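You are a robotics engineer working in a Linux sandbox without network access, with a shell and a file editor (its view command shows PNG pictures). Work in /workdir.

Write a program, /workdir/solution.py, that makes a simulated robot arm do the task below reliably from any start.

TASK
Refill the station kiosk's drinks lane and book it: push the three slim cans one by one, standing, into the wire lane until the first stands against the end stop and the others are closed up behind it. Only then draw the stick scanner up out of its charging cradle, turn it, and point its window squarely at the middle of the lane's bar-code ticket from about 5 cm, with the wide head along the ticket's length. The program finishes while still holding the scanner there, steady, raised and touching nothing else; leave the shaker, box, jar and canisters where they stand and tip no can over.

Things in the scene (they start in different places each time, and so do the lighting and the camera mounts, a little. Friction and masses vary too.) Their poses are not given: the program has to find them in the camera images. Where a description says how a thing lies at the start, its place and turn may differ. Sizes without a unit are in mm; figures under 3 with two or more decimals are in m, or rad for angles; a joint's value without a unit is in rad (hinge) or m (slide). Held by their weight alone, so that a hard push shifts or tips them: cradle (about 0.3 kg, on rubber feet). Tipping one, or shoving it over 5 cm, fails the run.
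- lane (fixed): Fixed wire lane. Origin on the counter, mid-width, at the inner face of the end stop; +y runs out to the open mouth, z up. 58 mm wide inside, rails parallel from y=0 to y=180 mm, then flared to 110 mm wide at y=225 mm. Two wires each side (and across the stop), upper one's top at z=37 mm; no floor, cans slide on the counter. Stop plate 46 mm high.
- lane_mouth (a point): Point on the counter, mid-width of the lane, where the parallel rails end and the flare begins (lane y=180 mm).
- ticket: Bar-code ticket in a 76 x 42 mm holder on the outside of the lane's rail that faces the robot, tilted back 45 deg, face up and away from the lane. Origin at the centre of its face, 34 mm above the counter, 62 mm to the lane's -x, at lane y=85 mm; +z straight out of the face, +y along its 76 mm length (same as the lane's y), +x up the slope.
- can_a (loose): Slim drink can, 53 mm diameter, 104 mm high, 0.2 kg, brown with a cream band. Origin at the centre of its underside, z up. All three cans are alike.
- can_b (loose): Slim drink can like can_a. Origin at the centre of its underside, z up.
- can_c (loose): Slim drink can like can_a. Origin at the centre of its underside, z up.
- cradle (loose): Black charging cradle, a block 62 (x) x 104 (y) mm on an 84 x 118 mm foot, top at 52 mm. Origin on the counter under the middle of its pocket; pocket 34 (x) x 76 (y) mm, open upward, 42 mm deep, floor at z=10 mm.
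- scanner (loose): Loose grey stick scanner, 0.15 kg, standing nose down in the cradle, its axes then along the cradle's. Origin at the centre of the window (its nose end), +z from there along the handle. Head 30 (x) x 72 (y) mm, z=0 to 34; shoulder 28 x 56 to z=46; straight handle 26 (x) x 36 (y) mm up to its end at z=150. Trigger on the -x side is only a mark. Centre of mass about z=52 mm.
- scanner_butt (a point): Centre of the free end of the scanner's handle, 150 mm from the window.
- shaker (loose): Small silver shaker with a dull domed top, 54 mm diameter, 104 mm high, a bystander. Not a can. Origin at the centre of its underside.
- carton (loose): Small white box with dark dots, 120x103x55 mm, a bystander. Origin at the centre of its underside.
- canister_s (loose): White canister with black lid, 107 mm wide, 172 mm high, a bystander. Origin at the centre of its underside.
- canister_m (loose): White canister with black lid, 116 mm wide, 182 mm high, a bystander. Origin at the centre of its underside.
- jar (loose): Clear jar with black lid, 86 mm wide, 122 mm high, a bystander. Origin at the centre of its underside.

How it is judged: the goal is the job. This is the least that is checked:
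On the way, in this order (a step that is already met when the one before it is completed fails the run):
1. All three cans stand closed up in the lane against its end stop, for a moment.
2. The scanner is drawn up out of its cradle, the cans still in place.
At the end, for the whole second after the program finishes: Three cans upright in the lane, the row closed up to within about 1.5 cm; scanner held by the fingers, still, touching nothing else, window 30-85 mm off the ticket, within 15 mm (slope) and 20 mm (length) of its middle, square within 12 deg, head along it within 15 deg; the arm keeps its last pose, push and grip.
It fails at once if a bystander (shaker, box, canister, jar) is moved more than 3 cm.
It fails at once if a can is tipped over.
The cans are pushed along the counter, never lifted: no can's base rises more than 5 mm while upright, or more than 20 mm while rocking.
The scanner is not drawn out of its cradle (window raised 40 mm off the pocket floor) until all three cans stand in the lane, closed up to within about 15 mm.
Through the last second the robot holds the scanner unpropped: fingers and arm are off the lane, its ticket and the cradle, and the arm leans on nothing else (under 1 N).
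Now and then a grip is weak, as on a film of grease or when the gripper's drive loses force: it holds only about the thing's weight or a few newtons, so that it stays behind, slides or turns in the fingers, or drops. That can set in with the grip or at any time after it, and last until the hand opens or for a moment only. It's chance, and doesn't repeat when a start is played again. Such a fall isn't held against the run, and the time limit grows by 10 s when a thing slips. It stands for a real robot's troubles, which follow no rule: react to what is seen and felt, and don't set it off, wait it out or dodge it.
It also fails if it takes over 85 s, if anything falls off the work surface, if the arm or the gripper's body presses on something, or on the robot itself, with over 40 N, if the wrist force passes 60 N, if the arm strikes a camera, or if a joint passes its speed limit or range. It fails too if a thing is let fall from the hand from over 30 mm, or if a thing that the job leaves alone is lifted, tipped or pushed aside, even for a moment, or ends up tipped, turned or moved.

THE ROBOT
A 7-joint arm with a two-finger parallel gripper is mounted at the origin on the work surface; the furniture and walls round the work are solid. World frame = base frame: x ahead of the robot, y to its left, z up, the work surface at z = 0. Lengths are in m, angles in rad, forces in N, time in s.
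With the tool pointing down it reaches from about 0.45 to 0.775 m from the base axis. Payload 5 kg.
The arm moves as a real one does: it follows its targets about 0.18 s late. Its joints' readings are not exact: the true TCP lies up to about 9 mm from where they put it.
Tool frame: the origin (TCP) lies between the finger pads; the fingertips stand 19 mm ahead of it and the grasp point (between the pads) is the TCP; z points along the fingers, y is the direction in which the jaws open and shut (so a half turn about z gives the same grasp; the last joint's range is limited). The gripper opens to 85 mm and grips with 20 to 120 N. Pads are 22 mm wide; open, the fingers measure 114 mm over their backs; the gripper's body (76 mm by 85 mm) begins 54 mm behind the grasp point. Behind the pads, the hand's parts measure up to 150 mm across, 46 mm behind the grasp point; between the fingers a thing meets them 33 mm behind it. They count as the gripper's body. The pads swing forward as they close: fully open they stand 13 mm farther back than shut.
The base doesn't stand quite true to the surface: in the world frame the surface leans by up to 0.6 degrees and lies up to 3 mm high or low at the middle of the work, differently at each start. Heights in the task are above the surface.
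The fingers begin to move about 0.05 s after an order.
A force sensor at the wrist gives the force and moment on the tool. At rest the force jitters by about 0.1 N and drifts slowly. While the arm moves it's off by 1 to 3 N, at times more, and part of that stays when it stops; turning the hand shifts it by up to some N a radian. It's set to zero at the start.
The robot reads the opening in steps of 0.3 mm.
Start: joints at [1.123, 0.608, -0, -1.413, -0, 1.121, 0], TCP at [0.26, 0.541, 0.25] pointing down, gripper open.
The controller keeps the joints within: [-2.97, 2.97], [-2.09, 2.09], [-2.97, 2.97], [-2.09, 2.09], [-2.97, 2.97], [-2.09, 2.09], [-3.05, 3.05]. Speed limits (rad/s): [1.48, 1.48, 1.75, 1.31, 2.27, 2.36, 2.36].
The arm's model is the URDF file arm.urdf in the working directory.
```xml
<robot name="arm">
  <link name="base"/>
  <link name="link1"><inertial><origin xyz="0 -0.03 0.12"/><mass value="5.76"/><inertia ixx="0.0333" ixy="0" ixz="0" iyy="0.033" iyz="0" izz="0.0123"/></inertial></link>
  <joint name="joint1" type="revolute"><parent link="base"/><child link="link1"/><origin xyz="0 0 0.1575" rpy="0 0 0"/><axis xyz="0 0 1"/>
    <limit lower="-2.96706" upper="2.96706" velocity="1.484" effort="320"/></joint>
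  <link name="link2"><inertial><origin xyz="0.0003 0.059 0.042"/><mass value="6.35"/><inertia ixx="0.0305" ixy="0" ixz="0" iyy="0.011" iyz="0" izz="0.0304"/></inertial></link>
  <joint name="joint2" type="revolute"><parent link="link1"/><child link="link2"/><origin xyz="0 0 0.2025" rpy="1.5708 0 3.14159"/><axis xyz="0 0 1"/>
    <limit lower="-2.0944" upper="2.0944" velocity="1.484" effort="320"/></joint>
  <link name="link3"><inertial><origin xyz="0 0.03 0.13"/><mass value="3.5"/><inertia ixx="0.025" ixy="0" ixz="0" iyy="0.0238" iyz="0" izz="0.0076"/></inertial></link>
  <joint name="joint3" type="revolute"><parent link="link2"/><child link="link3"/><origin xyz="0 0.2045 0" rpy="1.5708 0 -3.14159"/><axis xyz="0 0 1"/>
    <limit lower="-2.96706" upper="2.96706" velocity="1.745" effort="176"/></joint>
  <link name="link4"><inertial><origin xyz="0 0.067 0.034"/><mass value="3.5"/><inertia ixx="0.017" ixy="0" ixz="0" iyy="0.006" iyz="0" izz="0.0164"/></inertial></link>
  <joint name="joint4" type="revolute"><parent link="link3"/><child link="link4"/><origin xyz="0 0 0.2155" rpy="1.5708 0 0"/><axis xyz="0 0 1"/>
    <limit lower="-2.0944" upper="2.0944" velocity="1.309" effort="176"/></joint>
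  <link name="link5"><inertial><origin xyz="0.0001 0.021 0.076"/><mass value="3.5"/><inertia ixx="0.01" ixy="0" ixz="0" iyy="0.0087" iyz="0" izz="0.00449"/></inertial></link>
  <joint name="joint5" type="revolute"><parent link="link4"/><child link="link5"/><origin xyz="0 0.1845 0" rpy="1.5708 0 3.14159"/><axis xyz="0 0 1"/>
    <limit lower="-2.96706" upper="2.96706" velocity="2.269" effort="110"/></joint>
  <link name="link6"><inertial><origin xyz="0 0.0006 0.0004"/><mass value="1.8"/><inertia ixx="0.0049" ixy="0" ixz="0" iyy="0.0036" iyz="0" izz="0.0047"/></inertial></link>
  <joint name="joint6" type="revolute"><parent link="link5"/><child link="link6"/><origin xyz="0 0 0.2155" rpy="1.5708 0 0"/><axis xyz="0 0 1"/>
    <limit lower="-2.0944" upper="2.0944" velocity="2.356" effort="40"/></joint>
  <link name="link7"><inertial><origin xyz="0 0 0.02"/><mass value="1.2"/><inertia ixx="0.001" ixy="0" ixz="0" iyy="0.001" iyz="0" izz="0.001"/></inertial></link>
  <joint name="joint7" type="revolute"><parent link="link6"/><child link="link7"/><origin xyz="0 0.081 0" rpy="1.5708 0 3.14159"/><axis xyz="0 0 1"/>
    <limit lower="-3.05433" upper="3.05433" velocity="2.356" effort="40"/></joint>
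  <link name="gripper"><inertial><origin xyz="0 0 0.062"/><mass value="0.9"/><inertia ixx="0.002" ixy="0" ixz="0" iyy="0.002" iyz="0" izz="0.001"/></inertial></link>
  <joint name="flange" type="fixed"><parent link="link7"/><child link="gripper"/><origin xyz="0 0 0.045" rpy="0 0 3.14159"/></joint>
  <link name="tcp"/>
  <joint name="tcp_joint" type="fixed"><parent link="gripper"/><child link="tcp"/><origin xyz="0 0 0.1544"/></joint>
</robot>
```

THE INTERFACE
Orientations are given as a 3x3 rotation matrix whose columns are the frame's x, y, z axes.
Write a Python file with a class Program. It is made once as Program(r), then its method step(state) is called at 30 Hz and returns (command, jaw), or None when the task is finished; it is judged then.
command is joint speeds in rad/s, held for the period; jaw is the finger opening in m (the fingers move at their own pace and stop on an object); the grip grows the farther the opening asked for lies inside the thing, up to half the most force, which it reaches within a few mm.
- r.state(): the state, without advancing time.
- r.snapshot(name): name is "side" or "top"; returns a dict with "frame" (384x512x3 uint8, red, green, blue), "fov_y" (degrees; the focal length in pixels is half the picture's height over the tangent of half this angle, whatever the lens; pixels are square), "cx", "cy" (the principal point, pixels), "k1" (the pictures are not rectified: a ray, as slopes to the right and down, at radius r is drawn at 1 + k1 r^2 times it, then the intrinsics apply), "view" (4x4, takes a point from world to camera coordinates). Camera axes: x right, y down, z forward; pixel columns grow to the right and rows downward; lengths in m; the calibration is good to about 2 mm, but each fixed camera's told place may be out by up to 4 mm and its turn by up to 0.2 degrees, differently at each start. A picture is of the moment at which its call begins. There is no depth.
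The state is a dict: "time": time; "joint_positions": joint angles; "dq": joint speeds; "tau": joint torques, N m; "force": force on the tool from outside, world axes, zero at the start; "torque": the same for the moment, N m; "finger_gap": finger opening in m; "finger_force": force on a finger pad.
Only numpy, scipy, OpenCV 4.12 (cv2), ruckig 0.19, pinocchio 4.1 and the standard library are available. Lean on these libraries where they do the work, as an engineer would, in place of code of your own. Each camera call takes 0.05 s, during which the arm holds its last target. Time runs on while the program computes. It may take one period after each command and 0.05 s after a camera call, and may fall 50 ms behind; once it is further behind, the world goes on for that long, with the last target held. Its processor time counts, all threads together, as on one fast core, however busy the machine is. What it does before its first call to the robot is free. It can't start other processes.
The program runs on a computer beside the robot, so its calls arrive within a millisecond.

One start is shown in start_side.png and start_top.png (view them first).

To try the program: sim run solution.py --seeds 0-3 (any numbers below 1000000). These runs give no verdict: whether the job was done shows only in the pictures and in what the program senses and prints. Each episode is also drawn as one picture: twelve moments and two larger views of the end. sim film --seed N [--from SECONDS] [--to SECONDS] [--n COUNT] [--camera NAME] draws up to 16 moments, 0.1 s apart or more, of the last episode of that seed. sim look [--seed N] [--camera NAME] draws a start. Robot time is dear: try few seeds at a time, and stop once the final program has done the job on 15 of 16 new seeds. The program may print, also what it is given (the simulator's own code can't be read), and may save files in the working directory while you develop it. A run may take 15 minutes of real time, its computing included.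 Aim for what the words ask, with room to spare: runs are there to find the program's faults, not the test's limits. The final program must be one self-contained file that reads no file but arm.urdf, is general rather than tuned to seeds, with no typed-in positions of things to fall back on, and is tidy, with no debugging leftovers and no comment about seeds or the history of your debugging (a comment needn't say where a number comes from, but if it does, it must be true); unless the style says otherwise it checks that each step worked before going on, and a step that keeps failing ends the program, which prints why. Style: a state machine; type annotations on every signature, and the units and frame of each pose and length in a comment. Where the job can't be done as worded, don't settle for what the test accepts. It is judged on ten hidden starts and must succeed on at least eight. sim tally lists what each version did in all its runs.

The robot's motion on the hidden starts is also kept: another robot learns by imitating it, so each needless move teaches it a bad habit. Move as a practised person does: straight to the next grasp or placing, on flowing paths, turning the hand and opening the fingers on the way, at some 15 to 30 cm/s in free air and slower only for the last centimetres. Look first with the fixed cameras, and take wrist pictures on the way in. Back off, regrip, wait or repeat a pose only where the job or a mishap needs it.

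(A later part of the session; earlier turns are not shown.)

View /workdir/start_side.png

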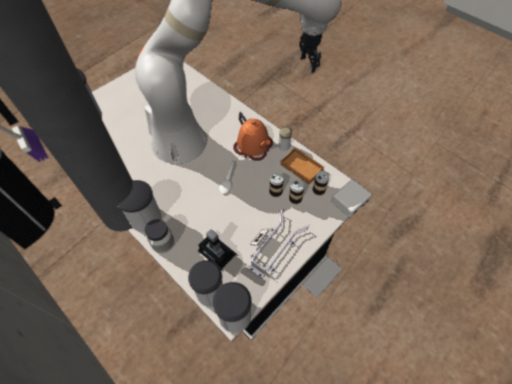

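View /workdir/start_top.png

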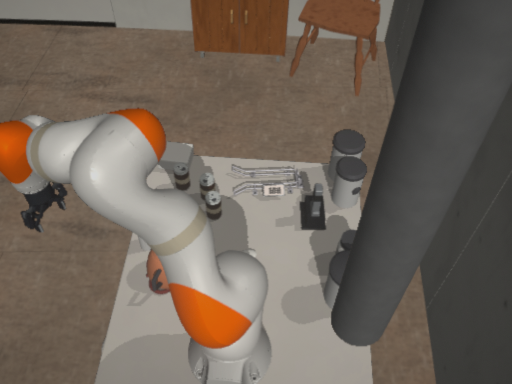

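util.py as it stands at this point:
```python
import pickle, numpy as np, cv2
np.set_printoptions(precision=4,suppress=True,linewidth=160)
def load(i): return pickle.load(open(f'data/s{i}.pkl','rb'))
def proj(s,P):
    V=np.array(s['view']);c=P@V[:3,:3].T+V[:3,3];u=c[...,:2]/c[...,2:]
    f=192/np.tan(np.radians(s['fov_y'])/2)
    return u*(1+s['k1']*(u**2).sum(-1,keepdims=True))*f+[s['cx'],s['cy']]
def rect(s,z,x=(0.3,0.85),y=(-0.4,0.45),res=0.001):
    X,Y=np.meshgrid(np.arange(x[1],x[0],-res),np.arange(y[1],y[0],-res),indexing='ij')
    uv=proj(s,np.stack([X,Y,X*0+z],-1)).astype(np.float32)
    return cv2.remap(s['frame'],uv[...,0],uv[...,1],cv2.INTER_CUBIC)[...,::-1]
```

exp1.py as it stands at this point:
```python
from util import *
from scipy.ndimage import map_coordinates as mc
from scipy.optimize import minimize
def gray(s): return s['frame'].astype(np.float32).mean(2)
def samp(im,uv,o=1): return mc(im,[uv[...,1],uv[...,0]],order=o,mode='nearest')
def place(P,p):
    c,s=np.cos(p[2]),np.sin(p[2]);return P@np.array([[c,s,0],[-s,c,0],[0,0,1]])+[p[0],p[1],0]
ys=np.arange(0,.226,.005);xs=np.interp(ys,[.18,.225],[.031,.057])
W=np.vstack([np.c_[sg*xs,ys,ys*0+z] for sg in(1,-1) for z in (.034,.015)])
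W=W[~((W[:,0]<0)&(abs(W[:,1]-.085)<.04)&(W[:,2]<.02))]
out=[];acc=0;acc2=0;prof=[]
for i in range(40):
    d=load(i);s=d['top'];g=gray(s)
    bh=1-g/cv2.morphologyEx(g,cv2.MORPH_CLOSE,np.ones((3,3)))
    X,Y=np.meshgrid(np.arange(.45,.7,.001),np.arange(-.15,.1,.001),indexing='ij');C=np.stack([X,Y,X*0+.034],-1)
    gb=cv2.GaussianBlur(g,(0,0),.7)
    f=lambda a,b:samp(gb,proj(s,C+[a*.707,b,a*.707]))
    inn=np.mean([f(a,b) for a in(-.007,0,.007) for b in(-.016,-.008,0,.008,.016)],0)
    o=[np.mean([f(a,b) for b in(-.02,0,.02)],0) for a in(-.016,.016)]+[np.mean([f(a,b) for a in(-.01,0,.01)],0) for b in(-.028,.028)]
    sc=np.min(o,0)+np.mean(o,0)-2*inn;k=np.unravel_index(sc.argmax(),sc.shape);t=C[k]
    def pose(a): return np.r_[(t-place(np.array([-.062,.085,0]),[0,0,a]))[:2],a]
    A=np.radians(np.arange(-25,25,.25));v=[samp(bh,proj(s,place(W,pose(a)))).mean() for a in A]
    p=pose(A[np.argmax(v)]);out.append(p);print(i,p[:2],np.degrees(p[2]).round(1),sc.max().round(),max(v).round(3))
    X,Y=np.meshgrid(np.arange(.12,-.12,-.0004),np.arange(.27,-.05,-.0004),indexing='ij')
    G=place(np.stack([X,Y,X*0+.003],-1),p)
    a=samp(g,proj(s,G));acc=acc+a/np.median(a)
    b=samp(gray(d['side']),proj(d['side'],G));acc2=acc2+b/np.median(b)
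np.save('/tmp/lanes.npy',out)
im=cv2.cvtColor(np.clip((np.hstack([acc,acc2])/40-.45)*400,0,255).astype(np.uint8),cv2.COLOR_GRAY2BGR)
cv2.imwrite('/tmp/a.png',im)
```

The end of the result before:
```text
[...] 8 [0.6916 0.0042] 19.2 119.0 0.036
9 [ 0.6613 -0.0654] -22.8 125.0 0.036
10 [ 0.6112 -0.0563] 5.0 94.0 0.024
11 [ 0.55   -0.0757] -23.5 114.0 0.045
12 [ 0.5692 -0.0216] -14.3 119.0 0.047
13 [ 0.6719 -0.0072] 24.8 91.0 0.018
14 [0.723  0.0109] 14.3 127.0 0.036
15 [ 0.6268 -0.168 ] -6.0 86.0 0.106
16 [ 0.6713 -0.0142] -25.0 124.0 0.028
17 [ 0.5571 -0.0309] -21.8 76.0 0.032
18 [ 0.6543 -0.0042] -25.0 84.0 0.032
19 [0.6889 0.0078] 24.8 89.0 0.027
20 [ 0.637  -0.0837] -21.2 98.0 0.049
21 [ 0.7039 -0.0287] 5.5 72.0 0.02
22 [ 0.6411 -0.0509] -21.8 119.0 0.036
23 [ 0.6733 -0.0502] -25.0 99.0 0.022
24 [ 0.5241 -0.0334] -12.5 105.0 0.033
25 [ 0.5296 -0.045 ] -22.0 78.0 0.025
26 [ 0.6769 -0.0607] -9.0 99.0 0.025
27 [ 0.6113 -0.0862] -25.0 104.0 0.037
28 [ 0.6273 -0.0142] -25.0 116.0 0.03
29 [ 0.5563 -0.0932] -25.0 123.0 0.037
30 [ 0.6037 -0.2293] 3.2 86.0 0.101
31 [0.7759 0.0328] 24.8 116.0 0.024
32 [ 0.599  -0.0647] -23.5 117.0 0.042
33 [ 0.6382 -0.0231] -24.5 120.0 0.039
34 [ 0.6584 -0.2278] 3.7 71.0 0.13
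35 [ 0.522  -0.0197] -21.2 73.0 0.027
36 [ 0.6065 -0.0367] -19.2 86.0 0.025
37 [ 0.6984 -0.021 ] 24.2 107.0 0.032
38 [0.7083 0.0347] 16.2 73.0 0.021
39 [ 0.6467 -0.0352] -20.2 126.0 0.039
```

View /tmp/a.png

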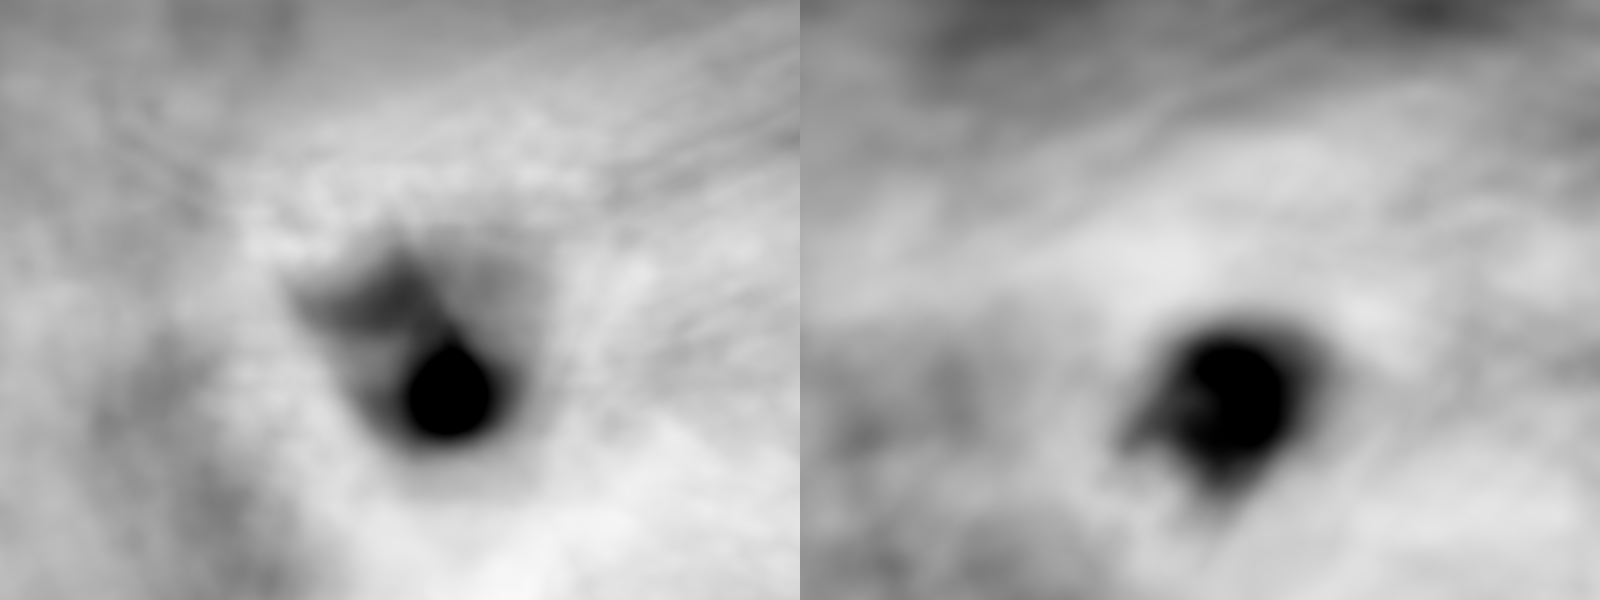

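```bash
cd /workdir; python - <<'E'
s=open('exp1.py').read()
s=s.replace("sc=np.min(o,0)+np.mean(o,0)-2*inn","sc=np.min(o,0)-inn")
open('exp1.py','w').write(s)
E
python exp1.py
```

View /tmp/a.png

```text
0 [ 0.6202 -0.2339] -7.0 42.0 0.106
1 [0.698  0.0269] 14.3 46.0 0.022
2 [0.6798 0.0066] 21.5 49.0 0.031
3 [0.6459 0.0034] 12.5 49.0 0.042
4 [ 0.7228 -0.0109] 18.5 51.0 0.029
5 [ 0.6735 -0.0847] -19.2 42.0 0.036
6 [ 0.6724 -0.1797] 0.2 30.0 0.081
7 [ 0.6489 -0.0312] 24.8 39.0 0.041
8 [ 0.694  -0.0006] 18.8 46.0 0.033
9 [ 0.6593 -0.0674] -22.8 49.0 0.036
10 [ 0.6865 -0.1811] -1.0 38.0 0.055
11 [ 0.5513 -0.0764] -22.8 51.0 0.045
12 [ 0.571  -0.0213] -13.8 42.0 0.049
13 [ 0.6043 -0.0582] -25.0 33.0 0.018
14 [0.7359 0.0268] 24.8 50.0 0.037
15 [ 0.6272 -0.1688] -5.8 38.0 0.105
16 [ 0.6843 -0.0111] -18.2 47.0 0.03
17 [ 0.5572 -0.0311] -22.2 30.0 0.031
18 [ 0.6497 -0.1936] -3.5 35.0 0.096
19 [ 0.5999 -0.1879] -2.8 34.0 0.069
20 [ 0.637  -0.0827] -21.2 45.0 0.048
21 [ 0.601  -0.2393] -5.2 32.0 0.163
22 [ 0.6724 -0.2193] 11.2 44.0 0.061
23 [ 0.6733 -0.0542] -25.0 45.0 0.024
24 [ 0.5231 -0.0344] -12.5 38.0 0.032
25 [ 0.5315 -0.0448] -21.5 30.0 0.026
26 [ 0.6783 -0.0604] -8.8 35.0 0.024
27 [ 0.684  -0.0268] 23.8 43.0 0.032
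28 [ 0.6273 -0.0052] -25.0 45.0 0.031
29 [ 0.5563 -0.0932] -25.0 48.0 0.037
30 [ 0.6037 -0.2303] 3.2 38.0 0.103
31 [ 0.526 -0.026] 0.0 49.0 0.026
32 [ 0.5991 -0.0649] -24.0 42.0 0.045
33 [ 0.6382 -0.0231] -24.5 46.0 0.039
34 [ 0.6601 -0.2282] 4.2 32.0 0.115
35 [ 0.523  -0.0197] -21.2 22.0 0.027
36 [ 0.6334 -0.2317] 0.2 35.0 0.104
37 [ 0.6303 -0.0812] -25.0 44.0 0.032
38 [ 0.6688 -0.2235] 4.0 31.0 0.133
39 [ 0.6485 -0.0317] -19.2 43.0 0.039
```

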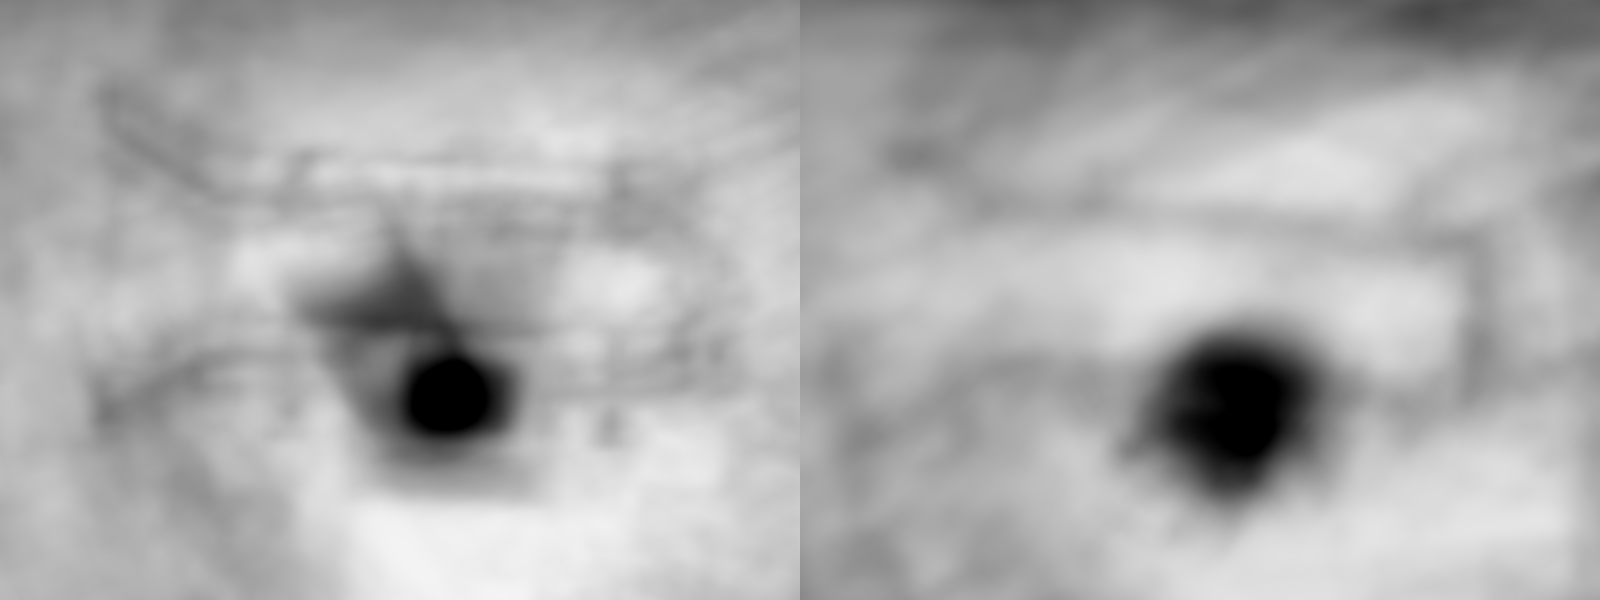

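```bash
cd /workdir; python - <<'E'
s=open('exp1.py').read()
a=s.index(";k=np.unravel");b=s.index("    X,Y=np.meshgrid(np.arange(.12")
s=s[:a]+'''
    bh=np.minimum(bh,.15);best=[]
    for k in np.argwhere((sc==cv2.dilate(sc,np.ones((21,21))))&(sc>10)):
        t=C[tuple(k)]
        def pose(a): return np.r_[(t-place(np.array([-.062,.085,0]),[0,0,a]))[:2],a]
        A=np.radians(np.arange(-25,25,.25));v=[samp(bh,proj(s,place(W,pose(a)))).mean() for a in A]
        best.append((max(v),sc[tuple(k)],tuple(pose(A[np.argmax(v)]))))
    best.sort(reverse=True);p=np.array(best[0][2]);out.append(p);print(i,p[:2],np.degrees(p[2]).round(1),np.round(best[0][:2],3),np.round(best[1][:2],3) if len(best)>1 else '')
'''+s[b:]
s=s.replace("np.arange(-.15,.1,.001)","np.arange(-.25,.1,.001)")
open('exp1.py','w').write(s)
E
python exp1.py
```

View /tmp/a.png

```text
0 [ 0.6202 -0.2339] -7.0 [ 0.085 42.454] [ 0.051 24.842]
1 [ 0.5759 -0.2039] 8.5 [ 0.09  35.187] [ 0.065 16.719]
2 [ 0.6444 -0.2441] -5.0 [ 0.08  34.467] [ 0.058 17.978]
3 [ 0.5672 -0.1973] 1.5 [ 0.077 40.667] [ 0.045 17.248]
4 [ 0.6264 -0.2681] -5.0 [ 0.082 40.738] [ 0.053 13.527]
5 [ 0.6568 -0.2436] -1.5 [ 0.067 36.18 ] [ 0.055 18.973]
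6 [ 0.6724 -0.1797] 0.2 [ 0.07  29.992] [ 0.055 11.571]
7 [ 0.6825 -0.1864] -4.2 [ 0.088 34.228] [ 0.048 25.164]
8 [ 0.6203 -0.1868] 14.5 [ 0.056 42.822] [ 0.043 27.946]
9 [ 0.6145 -0.2471] 6.0 [ 0.082 34.677] [ 0.065 19.032]
10 [ 0.6747 -0.2336] -3.5 [ 0.051 12.555] [ 0.049 38.224]
11 [ 0.623  -0.2495] -6.5 [ 0.102 37.313] [ 0.055 18.577]
12 [ 0.5729 -0.1931] -4.0 [ 0.092 32.603] [ 0.049 15.436]
13 [ 0.657  -0.2991] -2.0 [ 0.055 11.823] [ 0.053 32.259]
14 [ 0.6882 -0.1936] 9.5 [ 0.068 47.863] [ 0.058 21.516]
15 [ 0.6272 -0.1688] -5.8 [ 0.085 38.331] [ 0.046 13.12 ]
16 [ 0.6605 -0.2331] -1.0 [ 0.099 38.562] [ 0.067 15.146]
17 [ 0.6328 -0.2116] -1.5 [ 0.098 25.896] [ 0.066 10.224]
18 [ 0.6481 -0.1946] -4.5 [ 0.067 35.448] [ 0.059 18.798]
19 [ 0.5995 -0.1881] -3.0 [ 0.057 33.949] [ 0.048 15.967]
20 [ 0.6565 -0.2421] 6.0 [ 0.057 34.314] [ 0.042 26.756]
21 [ 0.6006 -0.2396] -5.5 [ 0.109 32.074] [ 0.057 17.217]
22 [ 0.6645 -0.2751] 6.0 [ 0.057 11.694] [ 0.048 43.97 ]
23 [ 0.6493 -0.2239] -3.7 [ 0.065 32.9  ] [ 0.055 11.347]
24 [ 0.5768 -0.2256] 1.2 [ 0.085 30.313] [ 0.051 20.677]
25 [ 0.6556 -0.2593] -0.2 [ 0.088 30.738] [ 0.055 16.499]
26 [ 0.6219 -0.3098] 7.0 [ 0.062 11.39 ] [ 0.061 28.808]
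27 [ 0.6054 -0.2369] -1.8 [ 0.1   36.343] [ 0.056 14.324]
28 [ 0.688  -0.2283] -5.2 [ 0.069 33.891] [ 0.069 20.104]
29 [ 0.5658 -0.2586] 1.2 [ 0.055 37.558] [ 0.048 13.154]
30 [ 0.6037 -0.2303] 3.2 [ 0.081 38.353] [ 0.061 16.052]
31 [ 0.6467 -0.2325] 0.5 [ 0.097 29.895] [ 0.072 23.225]
32 [ 0.5938 -0.2156] -1.5 [ 0.07  35.138] [ 0.042 13.416]
33 [ 0.6296 -0.2084] -2.2 [ 0.088 40.652] [ 0.059 13.095]
34 [ 0.6601 -0.2282] 4.2 [ 0.079 32.325] [ 0.05  21.785]
35 [ 0.6562 -0.2406] 8.8 [ 0.059 29.45 ] [ 0.046 10.983]
36 [ 0.6334 -0.2317] 0.2 [ 0.084 34.575] [ 0.07  14.533]
37 [ 0.6345 -0.2449] 4.5 [ 0.097 35.149] [ 0.047 11.808]
38 [ 0.6684 -0.2238] 3.7 [ 0.093 30.859] [ 0.066 14.583]
39 [ 0.6673 -0.2345] -0.5 [ 0.062 37.834] [ 0.061 11.155]
```

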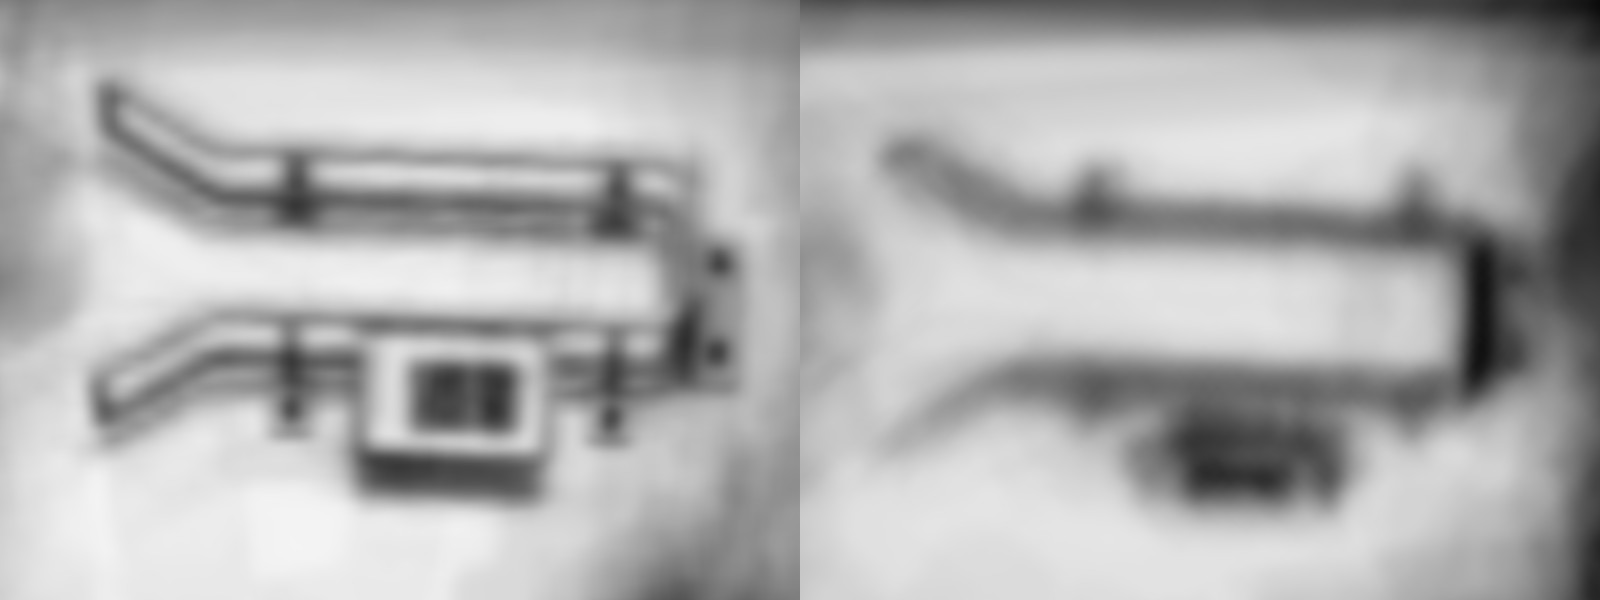

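```bash
cd /workdir; cat > vis.py <<'E'
from __future__ import annotations
import itertools
from dataclasses import dataclass
import cv2, numpy as np
from scipy.spatial.transform import Rotation
cv2.setNumThreads(1)
UP=np.array([0,0,1.])
def unit(v): return v/np.maximum(np.linalg.norm(v,axis=-1,keepdims=True),1e-9)
def planar(x,y,yaw=0.):
    x,y,yaw=np.broadcast_arrays(x,y,yaw);T=np.tile(np.eye(4),x.shape+(1,1))
    T[...,0,0]=T[...,1,1]=np.cos(yaw);T[...,1,0]=np.sin(yaw);T[...,0,1]=-np.sin(yaw);T[...,0,3]=x;T[...,1,3]=y
    return T
def apply(T,P): return P@np.swapaxes(T[...,:3,:3],-1,-2)+(T[...,None,:3,3] if P.ndim>1 else T[...,:3,3])
class View:
    Z=3
    def __init__(s,shot,shift=np.zeros(2)):
        s.V=np.array(shot['view'])@planar(*-shift);s.eye=np.linalg.inv(s.V)[:3,3]
        g=shot['frame'].astype(np.float32).mean(2)
        s.f=s.Z*g.shape[0]/2/np.tan(np.radians(shot['fov_y'])/2);s.c=(np.array([shot['cx'],shot['cy']])+.5)*s.Z-.5;s.k1=shot['k1']
        lo,hi=np.percentile(g[::4,::4],[.5,95])
        s.im=cv2.resize(((g-lo)/(hi-lo)).astype(np.float32),None,fx=s.Z,fy=s.Z,interpolation=cv2.INTER_CUBIC)
    def pix(s,T,P):
        M=(s.V@T).astype(np.float32).reshape(-1,4,4);c=M[:,:3,:3]@P.T.astype(np.float32)+M[:,:3,3:]
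        u,v=c[:,0]/c[:,2],c[:,1]/c[:,2];k=float(s.f)*(1+float(s.k1)*(u*u+v*v))
        return u*k+float(s.c[0]),v*k+float(s.c[1])
    def grey(s,T,P): return cv2.remap(s.im,*s.pix(T,P),cv2.INTER_LINEAR)
    def contrast(s,T,pr):
        g=s.grey(T,pr.pts.reshape(-1,3));g=g.reshape(len(g),len(pr.pts),-1)
        c=g[:,1:].min(1)-g[:,0]
        return np.tanh(np.where(pr.signed,c,abs(c))/pr.scale)
    def match(s,T,pr): return s.contrast(T,pr).mean(1)
@dataclass
class Probes:
    pts:np.ndarray;scale:float;signed:object=True
def across(P,T,toward,eye,d=.003):
    n=unit(np.cross(T,eye-P));n*=np.where((n*toward).sum(-1,keepdims=True)<0,-1,1);return n*d
def can_probes(eye,zs=(0,.035,.068,.096),r=.0265,rt=.025):
    a0=np.arctan2(eye[1],eye[0]);rad=lambda a:np.c_[np.cos(a0+a),np.sin(a0+a),0*a]
    P=[];N=[]
    o=rad(np.linspace(-1.1,1.1,9))
    for z,sg in zip(zs,(-1,1,-1,1)):
        p=r*o+z*UP;P.append(p);N.append(across(p,np.cross(UP,o),sg*UP,eye))
    o=rad(np.repeat([-np.pi/2,np.pi/2],5));p=r*o+np.tile([.008,.018,.028,.076,.086],2)[:,None]*UP;P.append(p);N.append(o*.003)
    P=np.vstack(P);N=np.vstack(N);return Probes(np.stack([P-N,P+N]),.3)
def box(sx,sy,z0,z1): return np.array([[-sx/2,-sy/2,z0],[sx/2,sy/2,z1]])
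SC=np.array([box(.03,.072,0,.034),box(.028,.056,.034,.046),box(.026,.036,.046,.15)])
CR=np.array([box(.084,.118,0,.008),box(.062,.104,.008,.052)])
DOCK=np.vstack([CR,SC[2:]+.01*UP])
def blocked(B,P,eye):
    t=(B[:,:,None]-P)/(eye-P);a=t.min(1).max(-1);b=t.max(1).min(-1);return ((a<b)&(b>0)).any(0),(a<b).any(0)
def box_probes(B,eye,step=.007):
    P=[];T=[];O=[]
    for b in B:
        for ax in range(3):
            n=max(1,int((b[1,ax]-b[0,ax])/step))
            for i,j in itertools.product((0,1),(0,1)):
                p=np.zeros((n,3));p[:,ax]=np.interp((np.arange(n)+.5)/n,[0,1],b[:,ax]);p[:,ax-1]=b[i,ax-1];p[:,ax-2]=b[j,ax-2]
                o=np.zeros((n,3));o[:,ax-1]=2*i-1;o[:,ax-2]=2*j-1
                P.append(p);O.append(o);T.append(np.tile(np.eye(3)[ax],(n,1)))
    P,T,O=map(np.vstack,(P,T,O));N=across(P,T,O,eye)
    k=~blocked(B,P+N,eye)[1]&~blocked(B,P+N/10,eye)[1]
    return Probes(np.stack([P-N,P+N])[:,k],.5)
LP=dict(xw=.031,zu=.034,zl=.015,sx=.046,y1=.022,y2=.15,ex=.018,ey=-.021,by=.081,px=.036,zs=.003)
def lane_probes(eye,q=LP,parts='wsb'):
    P=[];N=[]
    if 'w' in parts:
      for sg in(-1,1):
        y=np.r_[np.arange(.005,.18,.01),np.arange(.183,.225,.006)];x=sg*(q['xw']+np.interp(y,[.18,.225],[0,.026]))
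        for z in(q['zu'],q['zl']):
            p=np.c_[x,y,y*0+z];t=np.gradient(p,axis=0);k=(sg>0)|(abs(y-.085)>.04);P.append(p[k]);N.append(across(p,t,UP,eye,.005)[k])
        for y in (q['y1'],q['y2']):
            p=np.array([[sg*q['px'],y,z] for z in(.01,.02,.025)]);P.append(p);N.append(across(p,UP,UP,eye,.006))
    if 's' in parts:
      a=np.arange(8)*np.pi/8
      for sg in(-1,1):
        for x,y in((q['sx'],q['y1']),(q['sx'],q['y2']),(q['ex'],q['ey'])):
            P.append(np.tile([sg*x,y,q['zs']],(8,1)));N.append(.006*np.c_[np.cos(a),np.sin(a),a*0])
    P=np.vstack(P);N=np.vstack(N);pts=np.stack([P,P+N,P-N])
    if 'b' in parts:
        f=lambda a,b:[-.062+a*.707,q['by']+b,.034+a*.707]
        t=[[f(a*.007,b*.017),f(a*.015,b*.017),f(a*.007,np.sign(b)*.026)] for a in(-1,1) for b in np.linspace(-1,1,8)]
        pts=np.concatenate([pts,np.swapaxes(t,0,1)],1)
    return Probes(pts,.2)
def moves(d,a,n=2):
    k=np.arange(-n,n+1);return planar(*[g.ravel() for g in np.meshgrid(k*d,k*d,k*a if a else [0.])])
def refine(views,model,T,d,a,levels=4):
    prs=[model(apply(np.linalg.inv(T),v.eye)) for v in views]
    for l in range(levels):
        C=T@moves(d/2**l,a/2**l);sc=np.mean([v.match(C,p) for v,p in zip(views,prs)],0);T=C[sc.argmax()]
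    return T,float(sc.max())
def grid(step): return planar(*[g.ravel() for g in np.meshgrid(np.arange(.33,.8,step),np.arange(-.42,.42,step))])
def peaks(C,sc,n,sep):
    sc=sc.copy();out=[]
    for _ in range(n):
        out.append(C[sc.argmax()]);sc[np.linalg.norm(C[:,:3,3]-out[-1][:3,3],axis=1)<sep]=-9
    return out
MID=np.array([.56,0,0])
def find_cans(v):
    C=grid(.004);C=C[v.grey(C,np.array([[0,0,.0]])+unit((v.eye-MID)*[1,1,0])*.0265+.017*UP)[:,0]<.3]
    sc=v.match(C,can_probes(v.eye-MID))
    return sorted([refine([v],can_probes,T,.002,0) for T in peaks(C,sc,6,.045)],key=lambda t:-t[1])
def sweep(views,model,C,turns,n,d,a):
    A=[];S=[]
    for R in turns:
        A.append(C@R);S.append(np.mean([v.match(A[-1],model(R[:3,:3].T@(v.eye-MID))) for v in views],0))
    return sorted([refine(views,model,T,d,a) for T in peaks(np.vstack(A),np.hstack(S),n,.012)],key=lambda t:-t[1])
dock=lambda e:box_probes(DOCK,e)
def find_dock(vs):
    C=grid(.005);P=np.array([[.025,0,.03],[-.025,0,.03],[0,.025,.03],[0,-.025,.03]])
    C=C[np.argsort(sum(v.grey(C,P).mean(1) for v in vs))[:500]]
    return sweep(vs,dock,C,planar(0,0,np.radians(np.arange(0,180,10))),3,.003,.06)
def find_lane(vs):
    C=grid(.004);off=planar(.062,-.085);pr=lane_probes(vs[1].eye-MID)
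    C=C[np.argsort(-vs[1].match(C@off,Probes(pr.pts[:,-16:],.2)))[:300]]
    return sweep(vs,lane_probes,C,planar(0,0,np.radians(np.arange(-30,31,2.5)))@off,3,.002,.015)
def xya(T): return np.array([T[0,3]*1e3,T[1,3]*1e3,np.degrees(np.arctan2(T[1,0],T[0,0]))])
E
cat > exp2.py <<'E'
from util import load
from vis import *
import time,pickle
np.set_printoptions(precision=1);R=[]
for i in range(40):
    d=load(i);t=time.process_time();vs=[View(d[n]) for n in('side','top')]
    c=find_cans(vs[0]);ct=[refine(vs[1:],can_probes,T,.004,0,5) for T,_ in c[:3]]
    k=find_dock(vs);ks=[refine([v],dock,k[0][0],.003,.03) for v in vs]
    dl=(ks[1][0]-ks[0][0])[:2,3];v2=[View(d['side'],dl/2),View(d['top'],-dl/2)]
    l=find_lane(v2);ls=[refine([v],lane_probes,l[0][0],.001,.01) for v in v2];m=planar(0,.15)
    print(i,'%.2fs'%(time.process_time()-t),'can',*['%.2f'%s for _,s in c[:4]],*['%.2f%s'%(b[1],(xya(b[0])-xya(a[0]))[:2]) for a,b in zip(c,ct)],'| dock %.2f %.2f'%(ks[0][1],ks[1][1]),xya(ks[1][0])-xya(ks[0][0]),'| lane %.2f %.2f'%(ls[0][1],ls[1][1]),xya(ls[1][0]@m)-xya(ls[0][0]@m))
    R.append((c,ct,ks,ls,l,dl))
pickle.dump(R,open('/tmp/R.pkl','wb'))
for c,ct,ks,ls,l,dl in R:
    P=np.array([T[:3,3] for T,_ in c[:3]]);L=l[0][0]
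    print(xya(L).round(),xya(ks[0][0]).round(),(P[:,:2]*1e3).round().ravel(),(apply(np.linalg.inv(L),P)[:,:2]*1e3).round().ravel(),np.sort(np.linalg.norm(P-np.roll(P,1,0),axis=1)*1e3).round())
E
python exp2.py
```

```text
0 0.43s can 0.61 0.60 0.57 0.25 0.68[11.5 -8.3] 0.61[15.2 -9.3] 0.63[15.5 -7.5] | dock 0.65 0.74 [ 5.5 -5.7 -1.5] | lane -0.02 0.41 [-0.6  0.5  0.6]
1 0.32s can 0.67 0.65 0.64 0.34 0.63[-0.5  6. ] 0.20[5.8 2.8] 0.43[0. 4.] | dock 0.57 0.64 [-6.6  6.4 -0.9] | lane 0.22 0.60 [-1.6 -1.1  0.3]
2 0.30s can 0.63 0.58 0.57 0.35 0.64[ 6.2 -4.5] 0.41[ 5.2 -4.8] 0.38[ 4.8 -7.5] | dock 0.63 0.68 [-2.3 -2.9 -1.3] | lane -0.02 0.42 [-0.4  0.6  0.7]
3 0.31s can 0.60 0.60 0.57 0.24 0.63[ 2.5 -1.2] 0.66[ 2.3 -1.3] 0.24[2.7 0. ] | dock 0.73 0.73 [-6.2 -0.7 -1.1] | lane 0.11 0.34 [-0.9  0.1  0.6]
4 0.30s can 0.57 0.56 0.52 0.25 0.61[ 2.8 -3. ] 0.63[-1.  -3.2] 0.13[ 9.2 -4.8] | dock 0.65 0.77 [-4.1 -1.1 -1.9] | lane 0.11 0.52 [-4.4 -0.1  0.4]
5 0.33s can 0.61 0.60 0.59 0.38 0.55[ 8.2 -4.5] 0.61[ 4.2 -4. ] 0.52[ 7.2 -4.5] | dock 0.64 0.77 [-5.2 -0.9 -1.3] | lane 0.09 0.37 [-3.4 -0.8  0.4]
6 0.31s can 0.62 0.62 0.47 0.37 0.56[ 8.5 -2.8] 0.38[ 9.3 -5.8] 0.60[ 7.2 -3.8] | dock 0.69 0.75 [ 1.6 -4.7 -0.9] | lane 0.19 0.54 [-1.5  1.4  0. ]
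7 0.31s can 0.56 0.55 0.50 0.27 0.64[15.2 -0.5] 0.66[15.2 -0.8] 0.61[11.5 -2.8] | dock 0.66 0.74 [ 7.4  0.7 -2.1] | lane 0.16 0.38 [-0.   0.6 -0.1]
8 0.30s can 0.51 0.50 0.48 0.33 0.57[5.8 1.5] 0.64[-0.8  1. ] 0.39[-2.2  2. ] | dock 0.68 0.79 [-0.2  2.6 -1.9] | lane 0.05 0.30 [-5.2  0.8  1. ]
9 0.31s can 0.57 0.57 0.56 0.36 0.65[13.5 -3. ] 0.19[15.5 -3.2] 0.61[14.2 -3.5] | dock 0.69 0.75 [ 7.9 -2.3 -1.1] | lane 0.20 0.48 [-2.4 -0.3  0.2]
10 0.30s can 0.57 0.55 0.55 0.24 0.67[ 4.5 -6.2] 0.35[14.2 -6.5] 0.62[ 7.2 -8. ] | dock 0.60 0.78 [ 2.7 -5.4 -0.9] | lane 0.09 0.30 [-4.5  0.5  0.6]
11 0.33s can 0.57 0.55 0.54 0.21 0.42[-10.8  -1.2] 0.37[-4. -3.] 0.68[-7.  -0.5] | dock 0.57 0.74 [-12.1   0.9  -2.1] | lane 0.02 0.49 [-1.1 -0.7  0. ]
12 0.30s can 0.65 0.62 0.60 0.29 0.68[12.5 -1.2] 0.65[13.5 -1. ] 0.15[15.5 -1. ] | dock 0.73 0.76 [ 4.5 -0.9 -2.4] | lane 0.11 0.52 [-1.1 -0.5  0.9]
13 0.32s can 0.65 0.63 0.63 0.36 0.60[ 9.2 -3. ] 0.59[10.  -6.3] 0.49[12.2 -3.5] | dock 0.60 0.74 [ 7.9 -1.7 -0.9] | lane 0.01 0.33 [-4.  -0.3  1.4]
14 0.32s can 0.62 0.62 0.62 0.34 0.65[0.2 8.8] 0.33[-1.2  9.2] 0.68[-1.2  9. ] | dock 0.73 0.78 [-2.9  9.6 -1.5] | lane 0.01 0.01 [ 1.5 -0.5  1.4]
15 0.30s can 0.64 0.56 0.33 0.24 0.60[5.2 0.8] 0.06[  2.  -11.5] 0.10[  1.8 -11.2] | dock 0.60 0.62 [-4.5  1.8  0.4] | lane 0.15 0.49 [-2.3  0.9  0.7]
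16 0.31s can 0.62 0.62 0.58 0.28 0.59[ 6.3 -2.3] 0.33[ 7.5 -1.8] 0.35[7.8 1. ] | dock 0.74 0.78 [ 0.5 -1.2 -1.7] | lane 0.20 0.57 [-3.4  0.4  0.9]
17 0.31s can 0.65 0.63 0.62 0.26 0.60[7.5 4.5] 0.59[9. 4.] 0.04[ 9.3 10. ] | dock 0.72 0.71 [-3.1  5.6 -1.9] | lane 0.19 0.60 [ 1.7 -0.4 -0.7]
18 0.31s can 0.60 0.58 0.58 0.32 0.67[ 6. -4.] 0.10[ 7.5 -8.2] 0.66[ 5.5 -3.5] | dock 0.69 0.74 [ 1.8  1.6 -1.7] | lane 0.04 0.22 [-3.2 -0.6  1. ]
19 0.32s can 0.64 0.63 0.58 0.24 0.61[0.5 5. ] 0.62[1.8 5.5] 0.43[-0.5  6. ] | dock 0.59 0.73 [-4.3  8.6 -0.4] | lane 0.06 0.24 [-1.6 -0.8  0.8]
20 0.32s can 0.68 0.64 0.63 0.45 0.29[-2.5  0.5] 0.67[-2.2  1.2] 0.62[1. 0.] | dock 0.55 0.54 [-0.4  0.1 -1.5] | lane -0.00 0.01 [ 4.4 -6.4 -1.4]
21 0.32s can 0.66 0.65 0.64 0.25 0.53[15.5  2.2] 0.51[14.8  3.2] 0.50[15.5  2.8] | dock 0.71 0.58 [ 9.4  3.6 -2.4] | lane 0.09 0.57 [ 2.6 -0.6  0.9]
22 0.32s can 0.51 0.51 0.48 0.27 0.65[10. -5.] 0.66[ 7.8 -6. ] 0.45[ 4.2 -5.5] | dock 0.55 0.72 [ 2.6 -3.3 -0.4] | lane 0.00 0.26 [-3.6 -0.2  0.9]
23 0.33s can 0.66 0.63 0.58 0.31 0.67[12.  -6.7] 0.32[15.5 -8.8] 0.32[10. -5.] | dock 0.63 0.74 [ 8.8 -4.5 -1.1] | lane 0.08 0.22 [-3.1 -0.8  1.5]
24 0.34s can 0.62 0.61 0.60 0.25 0.60[ 3.5 12.3] 0.57[ 1.8 12.8] 0.56[ 3.  12.5] | dock 0.64 0.47 [-7.7 13.5 -1.9] | lane 0.13 0.53 [ 0.4 -0.5 -0.1]
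25 0.32s can 0.60 0.59 0.58 0.30 0.09[13.  -8.2] 0.61[ 0.2 -5.8] 0.42[ 1.8 -6. ] | dock 0.57 0.59 [-3.9 -4.7 -0.4] | lane -0.02 0.47 [-3.   1.1  0.8]
26 0.32s can 0.61 0.61 0.56 0.30 0.61[-5.8  1.2] 0.64[-5.  2.] 0.11[10.5  0.2] | dock 0.69 0.77 [-7.3  3.2 -0.9] | lane 0.02 0.04 [-3.7  6.1 -1.6]
27 0.34s can 0.68 0.65 0.61 0.40 0.65[12.2 -5.2] 0.21[ 1.  -7.5] 0.41[12.8 -6.8] | dock 0.64 0.73 [ 5.  -4.4 -0.6] | lane 0.18 0.53 [-1.7 -0.7  0.7]
28 0.28s can 0.66 0.65 0.65 0.24 0.67[10.   3.5] 0.65[12.2  3.2] 0.63[10.8  4.2] | dock 0.73 0.72 [ 3.1  2.9 -1.3] | lane 0.19 0.44 [-0.8  0.6  1.1]
29 0.29s can 0.61 0.50 0.49 0.23 0.71[-5.2  0. ] 0.40[ 4.5 -1.2] 0.48[-1.5  2.5] | dock 0.69 0.77 [-2.1  1.1 -0.9] | lane 0.04 0.04 [ 0.1 -0.2 -1.4]
30 0.28s can 0.68 0.66 0.28 0.26 0.60[-3.8 -4. ] 0.44[-4.8 -3.8] 0.07[ 2.8 -6.8] | dock 0.64 0.63 [-6.5 -2.5 -1.3] | lane 0.15 0.37 [-6.7 -0.6  2.4]
31 0.28s can 0.67 0.64 0.63 0.29 0.49[15.5  2.5] 0.57[15.5  2. ] 0.45[15.5  2.8] | dock 0.65 0.62 [10.4  4.4 -2.1] | lane 0.22 0.46 [ 3.9 -0.7 -0.4]
32 0.28s can 0.56 0.56 0.54 0.30 0.63[12.5  1.2] 0.64[12.5  2.2] 0.03[ 9.5 -0.5] | dock 0.71 0.70 [ 3.5  2.5 -1.9] | lane 0.05 0.28 [-2.7 -0.7  1.1]
33 0.34s can 0.56 0.55 0.54 0.29 0.65[ 2.5 -1.2] 0.65[ 5.  -2.8] 0.42[ 0.8 -2.5] | dock 0.57 0.63 [ 4.3 -2.  -1.9] | lane 0.06 0.48 [-7.5  2.2  1.9]
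34 0.32s can 0.57 0.57 0.57 0.21 0.57[ 3.2 -7.2] 0.57[ 2.  -6.5] 0.57[ 1.5 -7.3] | dock 0.55 0.64 [-3.8 -7.7 -0.9] | lane 0.18 0.58 [-2.4  0.8  0.6]
35 0.32s can 0.62 0.59 0.59 0.28 0.57[ 3.8 -1.5] 0.54[ 3.5 -2. ] 0.52[10.8 -1.8] | dock 0.57 0.68 [-1.4  0.4 -0.9] | lane -0.00 0.28 [-2.4  1.2  0.4]
36 0.33s can 0.57 0.57 0.57 0.36 0.29[ 8.2 -4.5] 0.57[ 4.  -3.5] 0.32[ 4.2 -5. ] | dock 0.69 0.76 [-1.3 -3.  -0.2] | lane 0.15 0.50 [-4.7  0.8  0.4]
37 0.33s can 0.56 0.54 0.53 0.32 0.63[3.2 3. ] 0.63[4.2 4.2] 0.54[5.5 3.8] | dock 0.74 0.80 [ 0.4  3.7 -1.1] | lane 0.11 0.51 [-2.2  0.6  0.4]
38 0.32s can 0.61 0.57 0.54 0.35 0.55[10.2 -1.8] 0.01[ 5.5 -0.8] 0.28[-0.5 -3.8] | dock 0.68 0.75 [ 4.  -0.6 -0.2] | lane 0.07 0.45 [-2.9 -0.1  1.1]
39 0.33s can 0.53 0.53 0.47 0.24 0.64[ 7.  -4.2] 0.67[11.2 -3.2] 0.02[-2.8 -2. ] | dock 0.61 0.75 [ 0.2 -1.7 -1.9] | lane 0.03 0.29 [-4.  -0.   1.4]
[ 616. -227.   -8.] [ 462. -262.   84.] [522.  67. 557. 164. 634. 127.] [-133.  279. -111.  380.  -30.  353.] [ 85. 103. 127.]
[ 575. -204.    7.] [ 477. -294.   80.] [655.  86. 465. 149. 556. 145.] [114. 277. -66. 363.  24. 349.] [ 91. 115. 200.]
[ 642. -238.   -6.] [ 432. -212.   78.] [612.  77. 507. 149. 573. 197.] [ -65.  310. -177.  370. -116.  425.] [ 82. 125. 127.]
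[ 570. -195.    1.] [ 428. -227.   83.] [611. 171. 596.  83. 483. 150.] [ 49. 365.  32. 277. -79. 346.] [ 89. 130. 131.]
[ 625. -265.   -7.] [ 453. -257.   92.] [671.  62. 591. 169. 450. 163.] [   8.  331.  -83.  428. -222.  406.] [133. 141. 242.]
[ 656. -241.   -3.] [ 445. -237.  105.] [620. 176. 672.  26. 501. 139.] [ -60.  415.    1.  268. -176.  370.] [125. 159. 205.]
[ 667. -173.   -1.] [ 460. -222.   97.] [635. 119. 440. 126. 570. 175.] [ -39.  292. -234.  294. -106.  345.] [ 86. 139. 195.]
[ 679. -184.   -4.] [ 498. -177.  121.] [577.  16. 459.  92. 557. 161.] [-117.  191. -241.  257. -148.  335.] [120. 140. 147.]
[ 606. -197.    5.] [ 414. -270.   95.] [505. 111. 635.  68. 552. 183.] [-75. 315.  51. 261. -22. 383.] [ 86. 137. 142.]
[ 608. -245.    5.] [ 396. -252.   91.] [659.  47. 436. 136. 560. 173.] [  77.  286. -138.  394.  -11.  420.] [129. 161. 240.]
[ 678. -177.   -6.] [ 432. -187.  113.] [568.  35. 493. 176. 606. 253.] [-133.  198. -222.  330. -119.  420.] [137. 160. 222.]
[ 628. -247.   -7.] [ 446. -254.   96.] [572. 134. 482. 118. 568.  36.] [-102.  370. -190.  344.  -94.  273.] [ 91.  98. 119.]
[ 568. -190.   -5.] [ 409. -260.   76.] [551.  74. 599. 173. 476. 161.] [ -41.  261.   -3.  364. -124.  341.] [110. 115. 123.]
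[ 655. -245.   -4.] [ 487. -251.   92.] [601.  55. 614. 256. 470. 131.] [ -75.  295.  -76.  496. -211.  362.] [151. 190. 201.]
[ 582. -262.   21.] [ 440. -211.   82.] [672.  75. 422. 104. 586. 148.] [203. 283. -20. 398. 149. 382.] [113. 170. 251.]
[ 626. -166.   -7.] [ 386. -251.  106.] [611. 102. 428. 158. 532. 199.] [ -49.  263. -238.  295. -141.  349.] [111. 126. 191.]
[ 658. -228.   -2.] [ 391. -246.   82.] [680. 100. 418. 101. 503. 156.] [  11.  328. -251.  321. -168.  378.] [101. 186. 262.]
[ 632. -209.   -2.] [ 443. -220.   80.] [558.  75. 618. 197. 405. 157.] [ -85.  280.  -30.  405. -241.  357.] [136. 174. 216.]
[ 645. -191.   -7.] [ 467. -210.   95.] [571. 162. 416. 140. 662. 116.] [-115.  342. -266.  301.  -19.  307.] [102. 156. 247.]
[ 594. -191.   -7.] [ 491. -270.  104.] [626.  49. 507. 112. 562. 199.] [   0.  242. -126.  289.  -82.  382.] [103. 134. 163.]
[416. -20. -31.] [ 449. -245.   76.] [429.  97. 618. 192. 640.  15.] [-49. 107.  64. 286. 174. 145.] [179. 212. 227.]
[ 593. -238.   -7.] [ 378. -215.   88.] [605.  41. 634. 173. 496.  84.] [ -20.  278.   -6.  413. -133.  308.] [117. 136. 165.]
[ 658. -226.    3.] [ 461. -290.  102.] [641.  64. 456.  72. 516. 168.] [  -3.  290. -188.  307. -123.  400.] [114. 163. 185.]
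[ 641. -218.   -6.] [ 389. -230.  101.] [670.  65. 468. 134. 546. 168.] [   2.  285. -206.  334. -132.  375.] [ 85. 162. 214.]
[ 578. -229.    0.] [ 415. -295.   68.] [666. 103. 513.  58. 548. 138.] [ 90. 331. -63. 287. -28. 366.] [ 87. 123. 159.]
[ 654. -256.   -1.] [ 492. -207.   94.] [420. 141. 538.  71. 534. 164.] [-244.  391. -124.  323. -131.  417.] [ 94. 116. 138.]
[752. -49.   5.] [ 422. -201.  109.] [664.  29. 583. 145. 453. 166.] [ -81.   85. -152.  208. -280.  239.] [132. 142. 252.]
[ 601. -230.   -3.] [ 414. -200.   93.] [614.  28. 452. 149. 557. 207.] [  -0.  259. -168.  371.  -65.  435.] [121. 188. 202.]
[ 681. -226.   -7.] [ 432. -194.   80.] [475.  79. 629.  93. 609. 191.] [-242.  277.  -91.  310. -122.  405.] [100. 155. 175.]
[606. -87. -21.] [ 409. -230.  103.] [570.   6. 442. 120. 498. 125.] [ -66.   74. -226.  136. -175.  160.] [ 56. 139. 171.]
[ 605. -227.    2.] [ 450. -248.   99.] [617. 115. 476. 108. 544. 207.] [  25.  342. -115.  340.  -43.  436.] [117. 120. 140.]
[ 637. -232.   -1.] [ 430. -295.   99.] [649.  75. 481.  51. 577. 162.] [   7.  307. -160.  281.  -65.  393.] [113. 147. 169.]
[ 590. -212.   -3.] [ 461. -221.   88.] [599.  44. 631. 162. 407. 146.] [  -5.  256.   21.  376. -201.  348.] [123. 217. 225.]
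[ 625. -205.   -4.] [ 423. -319.   85.] [644.  88. 479. 125. 564. 152.] [   1.  294. -166.  320.  -83.  353.] [ 89. 103. 169.]
[ 657. -222.    2.] [ 467. -290.  100.] [584. 183. 666. 121. 528.  89.] [ -56.  408.   23.  342. -116.  316.] [103. 110. 141.]
[ 653. -240.    7.] [ 467. -296.   75.] [567. 154. 520.  84. 616.  55.] [-35. 402. -90. 338.   1. 297.] [ 85. 100. 111.]
[ 631. -229.   -1.] [ 391. -204.  103.] [436. 124. 607.  76. 523. 146.] [-201.  350.  -29.  304. -115.  373.] [ 90. 110. 178.]
[ 633. -245.    4.] [ 440. -243.   84.] [636.  27. 443.  60. 506. 118.] [  20.  271. -170.  317. -103.  371.] [ 86. 158. 195.]
[ 663. -222.    3.] [ 440. -278.  103.] [651. 108. 416. 157. 612. 247.] [   4.  331. -230.  391.  -29.  471.] [144. 216. 241.]
[ 661. -232.   -3.] [ 459. -239.   72.] [639. 172. 644.  70. 420. 154.] [ -42.  402.  -32.  301. -259.  374.] [102. 219. 239.]
```

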